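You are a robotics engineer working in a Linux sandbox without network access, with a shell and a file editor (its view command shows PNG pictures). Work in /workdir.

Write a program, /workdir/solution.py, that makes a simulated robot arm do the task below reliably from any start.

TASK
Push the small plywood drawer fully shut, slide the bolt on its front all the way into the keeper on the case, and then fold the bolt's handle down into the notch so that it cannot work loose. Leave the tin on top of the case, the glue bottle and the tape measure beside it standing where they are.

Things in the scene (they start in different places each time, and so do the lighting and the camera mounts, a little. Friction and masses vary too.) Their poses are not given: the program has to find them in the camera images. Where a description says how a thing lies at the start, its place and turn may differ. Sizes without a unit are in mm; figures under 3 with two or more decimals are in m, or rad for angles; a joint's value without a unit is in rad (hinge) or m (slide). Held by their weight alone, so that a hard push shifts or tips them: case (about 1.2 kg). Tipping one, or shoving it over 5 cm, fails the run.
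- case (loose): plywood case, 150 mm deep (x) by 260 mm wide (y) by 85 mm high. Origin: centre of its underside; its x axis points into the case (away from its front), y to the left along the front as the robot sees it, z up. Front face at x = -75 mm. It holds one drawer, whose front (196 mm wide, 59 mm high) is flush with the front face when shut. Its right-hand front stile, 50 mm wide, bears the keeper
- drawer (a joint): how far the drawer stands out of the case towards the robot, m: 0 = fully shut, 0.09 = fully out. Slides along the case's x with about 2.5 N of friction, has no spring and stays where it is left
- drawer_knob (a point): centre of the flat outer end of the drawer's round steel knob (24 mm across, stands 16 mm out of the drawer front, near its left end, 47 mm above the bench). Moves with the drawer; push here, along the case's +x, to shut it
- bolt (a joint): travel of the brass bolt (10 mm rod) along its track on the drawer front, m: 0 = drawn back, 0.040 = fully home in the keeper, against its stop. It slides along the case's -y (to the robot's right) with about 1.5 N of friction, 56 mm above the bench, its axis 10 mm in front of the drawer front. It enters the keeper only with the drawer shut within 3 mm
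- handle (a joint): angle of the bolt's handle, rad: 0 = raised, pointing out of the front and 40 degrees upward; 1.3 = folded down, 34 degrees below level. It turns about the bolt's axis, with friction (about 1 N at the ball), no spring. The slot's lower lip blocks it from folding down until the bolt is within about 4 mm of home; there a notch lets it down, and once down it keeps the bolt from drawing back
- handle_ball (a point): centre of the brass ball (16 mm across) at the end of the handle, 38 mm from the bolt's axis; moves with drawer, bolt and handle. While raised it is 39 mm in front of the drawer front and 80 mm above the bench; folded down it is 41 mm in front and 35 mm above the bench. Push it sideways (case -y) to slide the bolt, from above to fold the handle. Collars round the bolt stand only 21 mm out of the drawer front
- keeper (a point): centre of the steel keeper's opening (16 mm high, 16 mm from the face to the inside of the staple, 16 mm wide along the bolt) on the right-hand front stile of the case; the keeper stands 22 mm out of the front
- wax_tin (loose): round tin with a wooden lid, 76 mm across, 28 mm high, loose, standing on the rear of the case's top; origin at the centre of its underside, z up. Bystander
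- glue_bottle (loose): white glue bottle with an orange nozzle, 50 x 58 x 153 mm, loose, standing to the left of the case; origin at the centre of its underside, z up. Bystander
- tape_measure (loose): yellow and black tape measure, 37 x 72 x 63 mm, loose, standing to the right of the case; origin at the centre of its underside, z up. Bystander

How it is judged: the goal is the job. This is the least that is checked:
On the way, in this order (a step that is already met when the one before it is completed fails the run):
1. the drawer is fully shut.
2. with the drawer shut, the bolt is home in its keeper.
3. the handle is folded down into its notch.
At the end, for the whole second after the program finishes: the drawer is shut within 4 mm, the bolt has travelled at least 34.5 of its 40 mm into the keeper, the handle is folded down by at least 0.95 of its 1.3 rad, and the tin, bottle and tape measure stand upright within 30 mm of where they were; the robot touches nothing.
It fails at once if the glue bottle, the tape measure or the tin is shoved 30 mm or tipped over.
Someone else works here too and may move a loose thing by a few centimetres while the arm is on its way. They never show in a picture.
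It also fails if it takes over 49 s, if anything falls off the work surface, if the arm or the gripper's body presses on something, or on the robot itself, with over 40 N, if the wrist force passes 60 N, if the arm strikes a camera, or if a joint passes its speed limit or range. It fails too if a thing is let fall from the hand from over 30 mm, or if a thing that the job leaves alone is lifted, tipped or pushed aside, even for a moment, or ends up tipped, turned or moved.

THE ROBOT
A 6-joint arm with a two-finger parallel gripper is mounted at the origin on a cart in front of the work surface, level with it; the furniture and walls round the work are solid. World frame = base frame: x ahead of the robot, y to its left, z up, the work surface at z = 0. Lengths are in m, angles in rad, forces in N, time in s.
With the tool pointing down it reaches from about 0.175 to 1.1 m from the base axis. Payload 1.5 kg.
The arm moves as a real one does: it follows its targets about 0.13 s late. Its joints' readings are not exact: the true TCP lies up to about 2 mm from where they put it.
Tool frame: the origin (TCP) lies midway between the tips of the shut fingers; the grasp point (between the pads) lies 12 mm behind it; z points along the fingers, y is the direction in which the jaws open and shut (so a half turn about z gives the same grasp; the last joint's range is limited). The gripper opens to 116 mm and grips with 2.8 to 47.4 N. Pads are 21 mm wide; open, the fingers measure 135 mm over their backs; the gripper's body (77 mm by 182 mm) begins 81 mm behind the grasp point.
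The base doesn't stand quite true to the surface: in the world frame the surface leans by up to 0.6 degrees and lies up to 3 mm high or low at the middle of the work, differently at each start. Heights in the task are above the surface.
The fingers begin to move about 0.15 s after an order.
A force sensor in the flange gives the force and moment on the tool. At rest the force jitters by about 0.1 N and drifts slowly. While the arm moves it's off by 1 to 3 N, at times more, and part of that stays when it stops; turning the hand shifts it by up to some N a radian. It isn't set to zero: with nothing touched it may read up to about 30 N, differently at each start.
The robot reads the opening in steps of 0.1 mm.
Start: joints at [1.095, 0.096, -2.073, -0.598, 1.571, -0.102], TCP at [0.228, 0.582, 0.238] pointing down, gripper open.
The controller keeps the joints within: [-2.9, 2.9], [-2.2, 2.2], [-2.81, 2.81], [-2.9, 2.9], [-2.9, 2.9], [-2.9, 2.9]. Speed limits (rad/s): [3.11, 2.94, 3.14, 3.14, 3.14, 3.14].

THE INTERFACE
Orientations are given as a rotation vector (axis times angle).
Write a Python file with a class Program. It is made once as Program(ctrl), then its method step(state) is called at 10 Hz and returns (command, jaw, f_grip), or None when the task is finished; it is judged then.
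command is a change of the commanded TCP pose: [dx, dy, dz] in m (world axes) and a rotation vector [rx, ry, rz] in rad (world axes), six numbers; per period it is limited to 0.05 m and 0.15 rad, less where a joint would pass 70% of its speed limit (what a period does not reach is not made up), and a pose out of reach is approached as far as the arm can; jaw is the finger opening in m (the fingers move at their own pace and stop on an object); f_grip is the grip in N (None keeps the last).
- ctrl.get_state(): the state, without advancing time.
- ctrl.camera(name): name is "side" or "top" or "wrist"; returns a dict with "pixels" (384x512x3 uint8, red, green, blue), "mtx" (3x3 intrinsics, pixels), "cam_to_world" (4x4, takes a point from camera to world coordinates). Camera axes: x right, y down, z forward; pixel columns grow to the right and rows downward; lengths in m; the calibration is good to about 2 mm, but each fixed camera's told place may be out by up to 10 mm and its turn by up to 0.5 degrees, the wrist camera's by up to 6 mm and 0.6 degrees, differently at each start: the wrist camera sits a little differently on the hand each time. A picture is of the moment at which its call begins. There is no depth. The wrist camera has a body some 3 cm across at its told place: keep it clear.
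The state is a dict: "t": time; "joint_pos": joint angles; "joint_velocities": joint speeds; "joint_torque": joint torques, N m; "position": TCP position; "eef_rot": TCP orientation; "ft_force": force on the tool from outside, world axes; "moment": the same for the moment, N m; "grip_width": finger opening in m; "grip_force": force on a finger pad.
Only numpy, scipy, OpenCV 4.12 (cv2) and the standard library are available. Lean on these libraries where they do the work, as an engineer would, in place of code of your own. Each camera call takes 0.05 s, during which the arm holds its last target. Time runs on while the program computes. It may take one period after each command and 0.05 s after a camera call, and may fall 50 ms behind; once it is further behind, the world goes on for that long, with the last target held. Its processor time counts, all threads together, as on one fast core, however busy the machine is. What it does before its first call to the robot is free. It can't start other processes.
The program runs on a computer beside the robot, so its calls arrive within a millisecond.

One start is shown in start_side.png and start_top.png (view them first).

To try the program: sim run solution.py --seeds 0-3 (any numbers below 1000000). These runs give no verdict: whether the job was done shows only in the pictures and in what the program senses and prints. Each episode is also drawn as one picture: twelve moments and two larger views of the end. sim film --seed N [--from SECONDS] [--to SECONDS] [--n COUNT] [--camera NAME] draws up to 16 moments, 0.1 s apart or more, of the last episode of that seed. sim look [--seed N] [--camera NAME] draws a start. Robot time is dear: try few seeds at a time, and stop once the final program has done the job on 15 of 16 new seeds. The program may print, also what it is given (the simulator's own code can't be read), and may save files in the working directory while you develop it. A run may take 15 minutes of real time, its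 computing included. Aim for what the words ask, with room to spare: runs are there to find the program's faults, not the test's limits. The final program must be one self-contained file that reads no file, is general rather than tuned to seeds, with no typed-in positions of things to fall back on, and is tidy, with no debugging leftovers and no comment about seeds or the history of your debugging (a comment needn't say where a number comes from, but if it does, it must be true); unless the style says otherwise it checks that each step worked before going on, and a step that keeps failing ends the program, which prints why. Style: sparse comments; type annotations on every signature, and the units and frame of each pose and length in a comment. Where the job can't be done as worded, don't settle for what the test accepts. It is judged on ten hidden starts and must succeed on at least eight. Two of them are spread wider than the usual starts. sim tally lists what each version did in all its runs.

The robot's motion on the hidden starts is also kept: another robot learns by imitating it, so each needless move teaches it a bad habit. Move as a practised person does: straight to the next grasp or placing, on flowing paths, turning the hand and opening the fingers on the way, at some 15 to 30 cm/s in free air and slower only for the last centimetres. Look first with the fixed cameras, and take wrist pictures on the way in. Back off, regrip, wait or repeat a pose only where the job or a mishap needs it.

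View /workdir/start_side.png

View /workdir/start_top.png

```bash
cd /workdir; ls -la; sim --help; sim run --help; sim look --help; sim film --help; nproc; python3 -V
```

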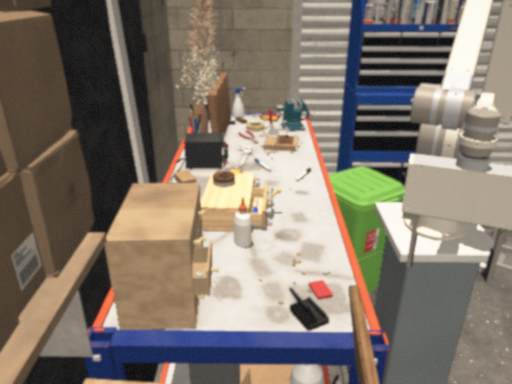

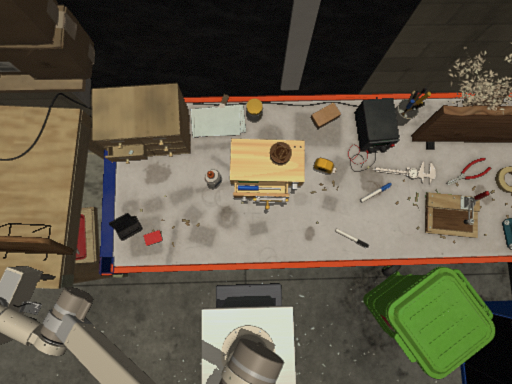

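```text
total 604
drwxr-xr-x  3 agent agent   4096 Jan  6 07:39 .
drwxr-xr-x 23 root  root    4096 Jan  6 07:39 ..
drwxr-xr-x  2 agent agent   4096 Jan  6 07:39 pics
-rw-r--r--  1 agent agent 304431 Jan  1  1970 start_side.png
-rw-r--r--  1 agent agent 296775 Jan  1  1970 start_top.png
usage: sim [-h] {run,look,film,tally} ...

positional arguments:
  {run,look,film,tally}

options:
  -h, --help            show this help message and exit
usage: sim run [-h] [--seeds SEEDS] [--film] program

positional arguments:
  program

options:
  -h, --help     show this help message and exit
  --seeds SEEDS
  --film
usage: sim look [-h] [--seed SEED] [--camera CAMERA]

options:
  -h, --help       show this help message and exit
  --seed SEED
  --camera CAMERA
usage: sim film [-h] [--seed SEED] [--from START] [--to STOP] [--n N]
                [--camera CAMERA]

options:
  -h, --help       show this help message and exit
  --seed SEED
  --from START
  --to STOP
  --n N
  --camera CAMERA
4
Python 3.13.15
```

```bash
cd /workdir; mkdir -p dev; cat > dev/cap.py <<'E'
import numpy as np, pickle, time, os
class Program:
    def __init__(s, ctrl):
        s.c=ctrl
    def step(s, st):
        d={n:s.c.camera(n) for n in ('top','side','wrist')}
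        d['st']=st
        k=len([f for f in os.listdir('/workdir/dev') if f.startswith('start')])
        pickle.dump(d,open(f'/workdir/dev/start{k}.pkl','wb'))
        np.set_printoptions(precision=4,suppress=True)
        if k==0:
          print(st)
          for n in ('top','side','wrist'): print(n,d[n]['mtx'],d[n]['cam_to_world'])
        return None
E
sim run dev/cap.py --seeds 0-5; ls dev pics; sim tally
```

```text
seed 0: ran (1.45 s)
  peaks (forces smoothed over 0.04 s; joint_speed as a share of its limit): {'wrist_N': 0.02, 'joint_speed': 0.0}
seed 1: ran (1.45 s)
  peaks (forces smoothed over 0.04 s; joint_speed as a share of its limit): {'wrist_N': 0.02, 'joint_speed': 0.0}
seed 2: ran (1.45 s)
  peaks (forces smoothed over 0.04 s; joint_speed as a share of its limit): {'wrist_N': 0.02, 'joint_speed': 0.0}
seed 3: ran (1.45 s)
  peaks (forces smoothed over 0.04 s; joint_speed as a share of its limit): {'wrist_N': 0.03, 'joint_speed': 0.0}
  printed:
    {'t': 0.0, 'joint_pos': array([ 1.0955,  0.096 , -2.0738, -0.5975,  1.5708, -0.1025]), 'joint_velocities': array([-0.0003,  0.0003,  0.0001,  0.0004, -0.0004, -0.0004]), 'joint_torque': array([  0.2019, -28.878 ,  20.7366,  -2.3509,   0.0268,  -0.0077]), 'position': array([0.2274, 0.5816, 0.2377]), 'eef_rot': array([ 2.594 ,  1.7709, -0.0022]), 'ft_force': array([ 5.8201, -0.0199,  0.5504]), 'moment': array([-0.0034, -0.076 , -0.0349]), 'grip_force': 0.0, 'grip_width': 0.115978}
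    top [[386.7376   0.     258.3071]
     [  0.     386.7376 187.3315]
     [  0.       0.       1.    ]] [[-0.0122 -0.9867  0.1623  0.3471]
     [-0.9999  0.0129  0.0033 -0.0376]
     [-0.0054 -0.1622 -0.9867  1.3912]
     [ 0.      0.      0.      1.    ]]
    side [[436.2547   0.     254.9189]
     [  0.     436.2547 191.2333]
     [  0.       0.       1.    ]] [[-0.9995 -0.0247  0.0195  0.5463]
     [-0.0287  0.4593 -0.8878  1.2245]
     [ 0.013  -0.888  -0.4597  0.7211]
     [ 0.      0.      0.      1.    ]]
    wrist [[296.6345   0.     257.3132]
     [  0.     296.6345 189.8563]
     [  0.       0.       1.    ]] [[ 0.9311 -0.3551 -0.0836  0.2603]
     [-0.3648 -0.9059 -0.215   0.6417]
     [ 0.0006  0.2307 -0.973   0.4172]
     [ 0.      0.      0.      1.    ]]
seed 4: ran (1.45 s)
  peaks (forces smoothed over 0.04 s; joint_speed as a share of its limit): {'wrist_N': 0.02, 'joint_speed': 0.0}
seed 5: ran (1.45 s)
  peaks (forces smoothed over 0.04 s; joint_speed as a share of its limit): {'wrist_N': 0.02, 'joint_speed': 0.0}
6 run
dev:
cap.py
start0.pkl
start1.pkl
start2.pkl
start3.pkl
start4.pkl
start5.pkl

pics:
version 1, dev/cap.py: 6 runs, on seeds 0-5; peak wrist force 0 N, highest fall 0 mm, largest shift of a thing to be left alone 0 mm
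The program as it stands hasn't run.
```

```bash
cd /workdir; cat > dev/v.py <<'E'
import pickle,cv2,numpy as np
np.set_printoptions(precision=4,suppress=True)
T=[];S=[];W=[]
for k in range(6):
    d=pickle.load(open(f'dev/start{k}.pkl','rb'))
    print(d['top']['cam_to_world'][:3,3],d['top']['mtx'][0,0],d['side']['cam_to_world'][:3,3],d['wrist']['cam_to_world'][:3,3])
    T.append(cv2.resize(d['top']['pixels'][100:260,180:360,::-1],None,fx=3.5,fy=3.5,interpolation=cv2.INTER_CUBIC))
    S.append(cv2.resize(d['side']['pixels'][130:290,160:340,::-1],None,fx=3.5,fy=3.5,interpolation=cv2.INTER_CUBIC))
    W.append(d['wrist']['pixels'][...,::-1])
for n,L in (('T',T),('S',S),('W',W)):
    cv2.imwrite(f'dev/{n}.png',np.vstack([np.hstack(L[:3]),np.hstack(L[3:])]))
E
python3 dev/v.py
```

View /workdir/dev/T.png

View /workdir/dev/S.png

View /workdir/dev/W.png

```text
[ 0.3471 -0.0376  1.3912] 386.7375737555106 [0.5463 1.2245 0.7211] [0.2603 0.6417 0.4172]
[ 0.3618 -0.0225  1.3788] 386.7375737555106 [0.554  1.2213 0.7128] [0.2603 0.6417 0.4172]
[ 0.3677 -0.0232  1.3699] 386.7375737555106 [0.5776 1.2303 0.726 ] [0.2603 0.6417 0.4172]
[ 0.3437 -0.0431  1.4006] 386.7375737555106 [0.5765 1.2222 0.7308] [0.2603 0.6417 0.4172]
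[ 0.3354 -0.0389  1.3935] 386.7375737555106 [0.5805 1.2131 0.7248] [0.2603 0.6417 0.4172]
[ 0.3674 -0.0239  1.3674] 386.7375737555106 [0.5647 1.2311 0.7283] [0.2603 0.6417 0.4172]
```

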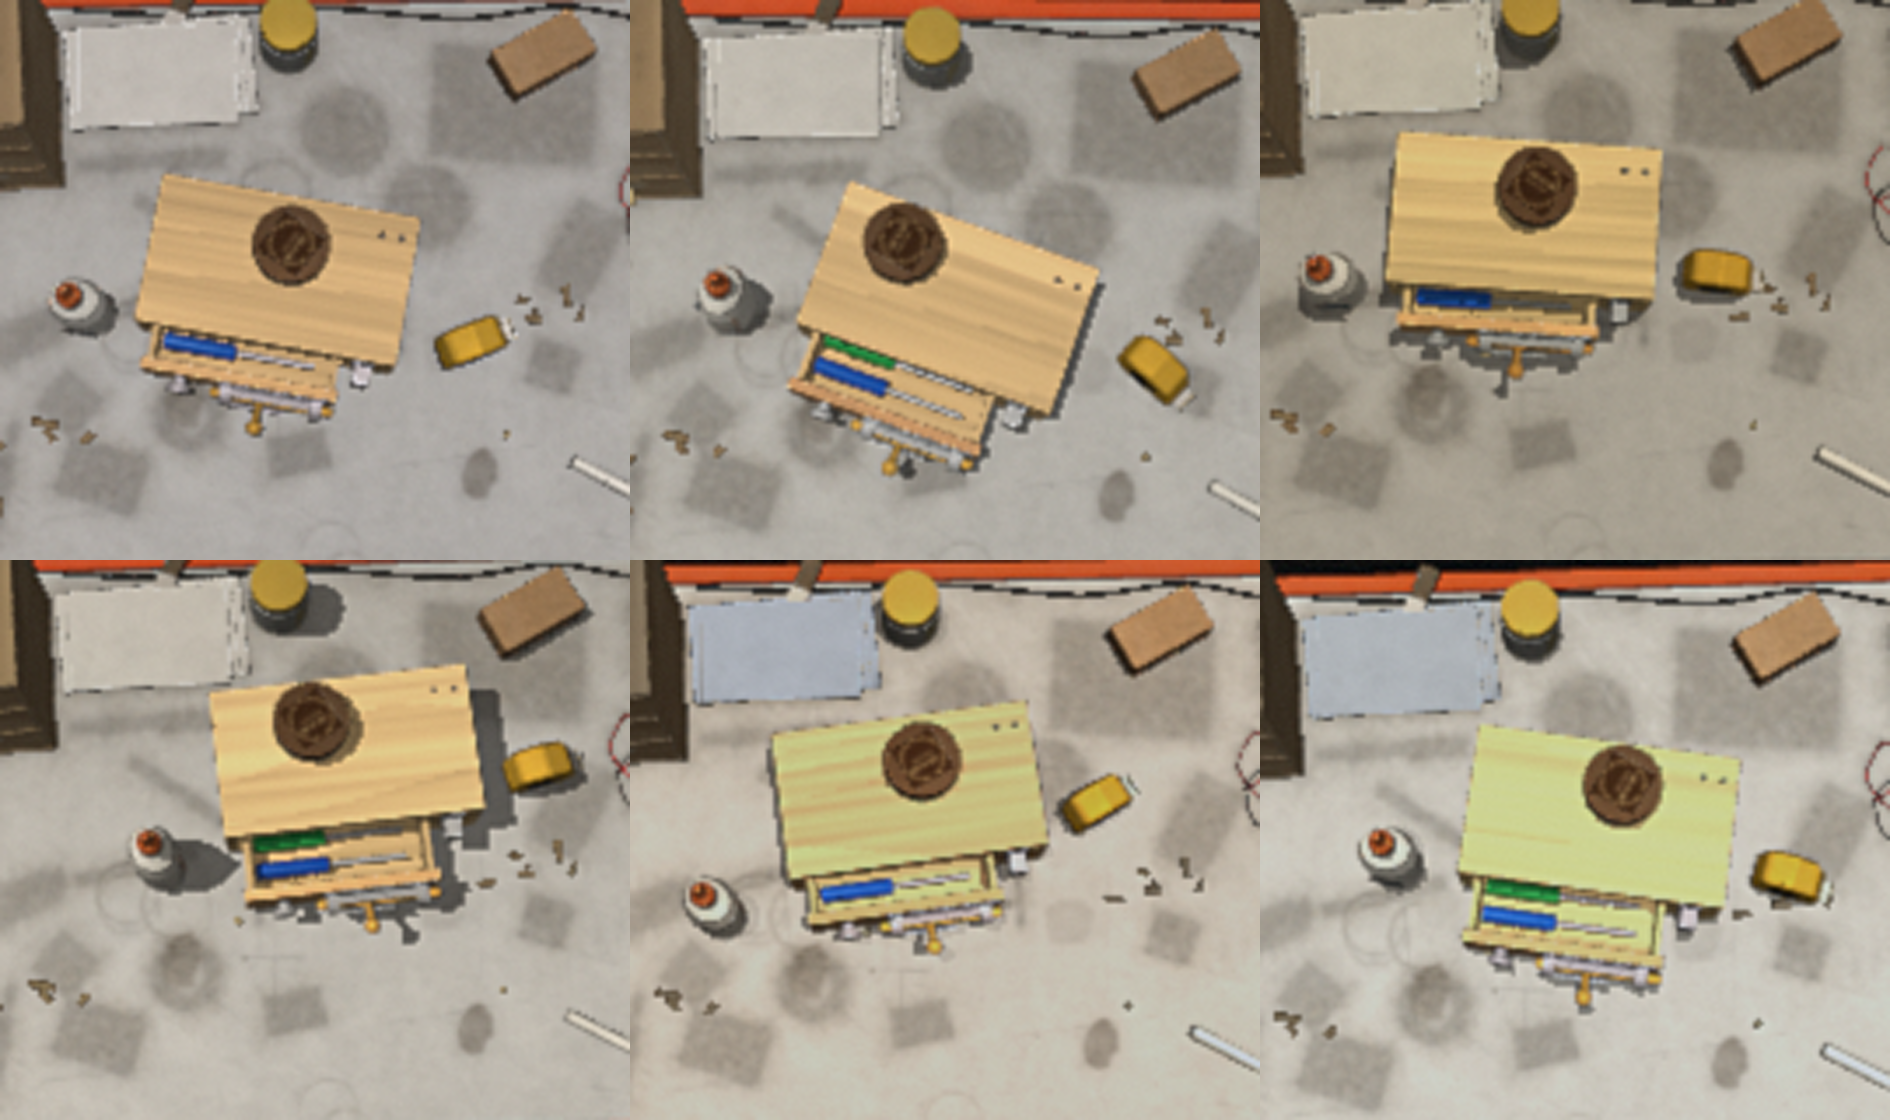

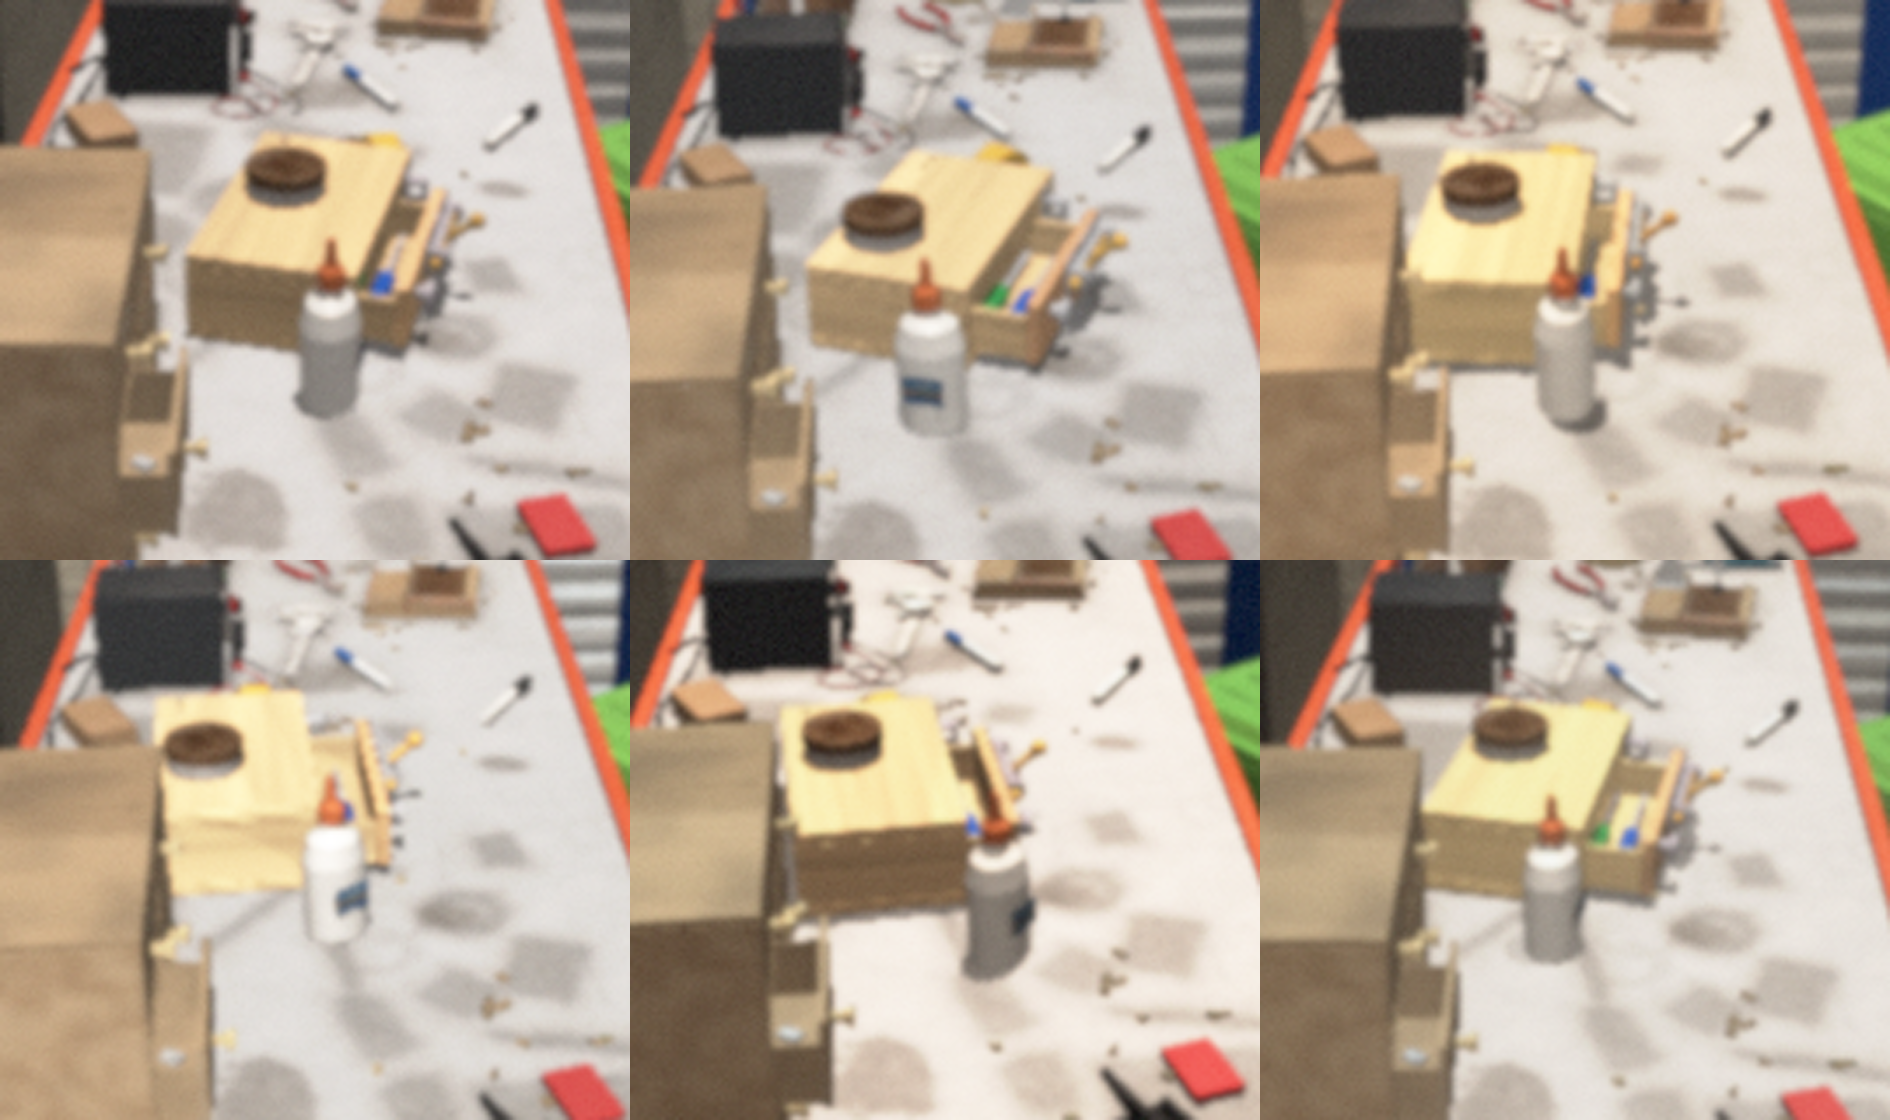

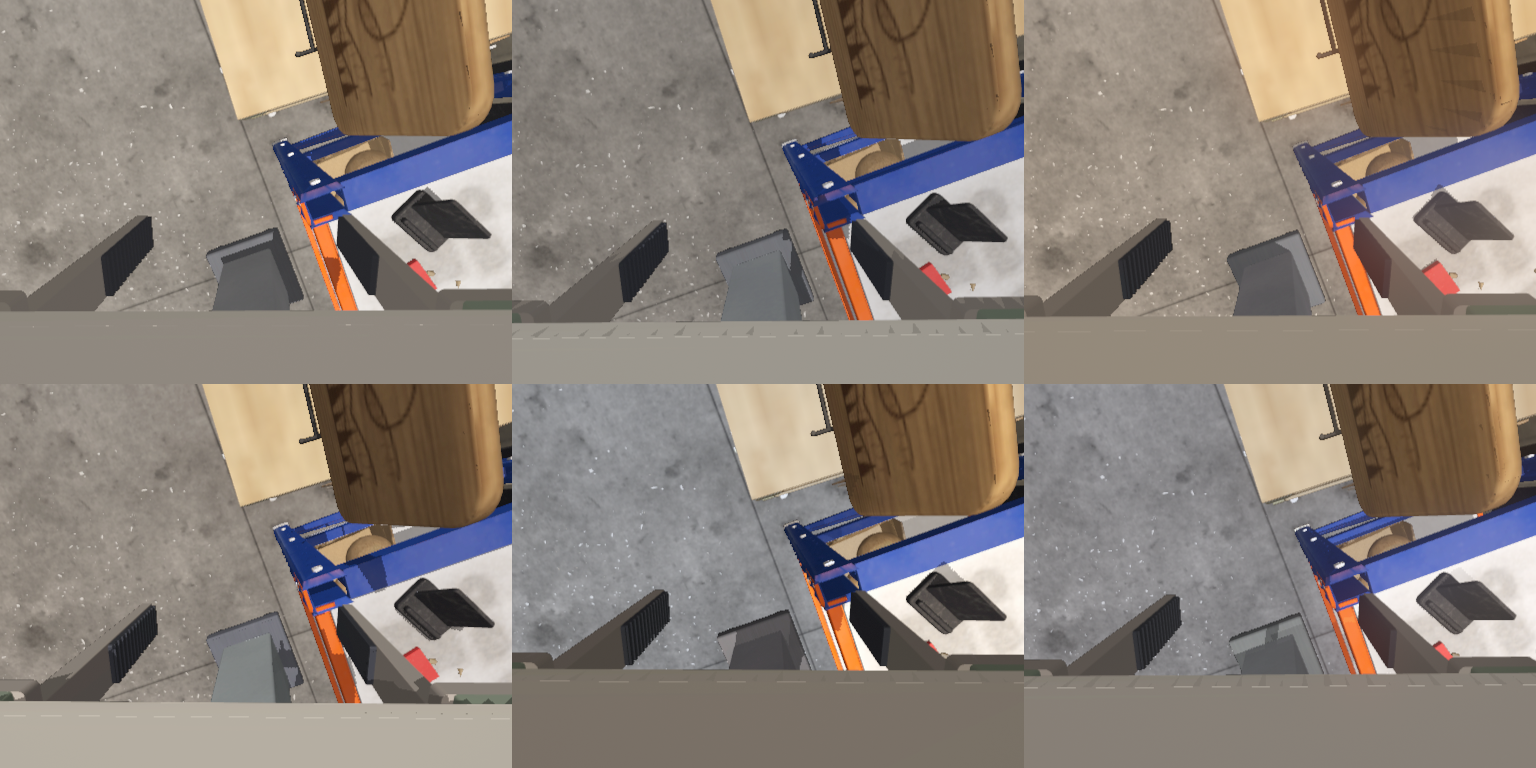

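```bash
cd /workdir; cat > dev/top.py <<'E'
import pickle,cv2,numpy as np,time
from scipy.spatial.transform import Rotation as Rot
np.set_printoptions(precision=4,suppress=True)
def proj(c,P):
    T=c['cam_to_world'];q=(P-T[:3,3])@T[:3,:3];q=q@c['mtx'].T;return q[...,:2]/q[...,2:]
def yel(px):
    f=px.astype(np.float32);return (np.minimum(f[...,0],f[...,1])-f[...,2])/(f.max(2)+20)
def coarse(c):
    y=yel(c['pixels']);m=np.clip((y-0.12)/0.08,0,1).astype(np.float32)*(c['pixels'].max(2)>130)
    best=(-1e9,)
    res=0.005
    g=np.mgrid[-70:71,-90:91].transpose(1,2,0)*res
    K=np.zeros((39,61),np.float32);K[4:]=-1/800;K[4:35,4:57]=1/1643
    for a in np.radians(np.arange(-45,46,3)):
        R=np.array([[np.cos(a),-np.sin(a)],[np.sin(a),np.cos(a)]])
        P=np.dstack([g@R.T+[0.6,0],np.full(g.shape[:2],0.085)])
        uv=proj(c,P).astype(np.float32)
        s=cv2.filter2D(cv2.remap(m.astype(np.float32),uv,None,cv2.INTER_LINEAR),-1,K)
        i=np.unravel_index(s.argmax(),s.shape)
        if s[i]>best[0]:best=(s[i],P[i][0],P[i][1],a)
    return np.array(best)
if __name__=='__main__':
  L=[]
  for k in range(6):
    d=pickle.load(open(f'dev/start{k}.pkl','rb'));c=d['top']
    t=time.time();b=coarse(c);print(b,time.time()-t)
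    a=b[3];R=np.array([[np.cos(a),-np.sin(a)],[np.sin(a),np.cos(a)]])
    g=np.mgrid[120:-240:-1,260:-260:-1].transpose(1,2,0)*0.001
    uv=proj(c,np.dstack([g@R.T+b[1:3],np.full(g.shape[:2],0.085)])).astype(np.float32)
    im=cv2.remap(c['pixels'][...,::-1].copy(),uv,None,cv2.INTER_CUBIC);cv2.rectangle(im,(130,45),(390,195),(0,0,255));L.append(im)
  cv2.imwrite('dev/T.png',np.vstack([np.hstack(L[:3]),np.hstack(L[3:])]))
  st=d['st'];R=Rot.from_rotvec(st['eef_rot']).as_matrix();T=d['wrist']['cam_to_world'];print(R.T@(T[:3,3]-st['position']),R.T@T[:3,:3])
E
python3 dev/top.py
```

View /workdir/dev/T.png

```text
[ 0.8146  0.6025 -0.0363 -0.2094] 0.0765688419342041
[ 0.8191  0.5943 -0.0567 -0.3665] 0.07246279716491699
[ 0.8151  0.6382 -0.0191 -0.1047] 0.07076430320739746
[ 0.8127  0.6861 -0.1016  0.1047] 0.07196259498596191
[ 0.8163  0.6495 -0.04    0.1047] 0.07207965850830078
[ 0.8211  0.6296 -0.1009 -0.1571] 0.07208752632141113
[ 0.0676  0.0087 -0.1796] [[-0.0006 -0.9734 -0.2292]
 [ 1.     -0.0008  0.0006]
 [-0.0008 -0.2292  0.9734]]
```

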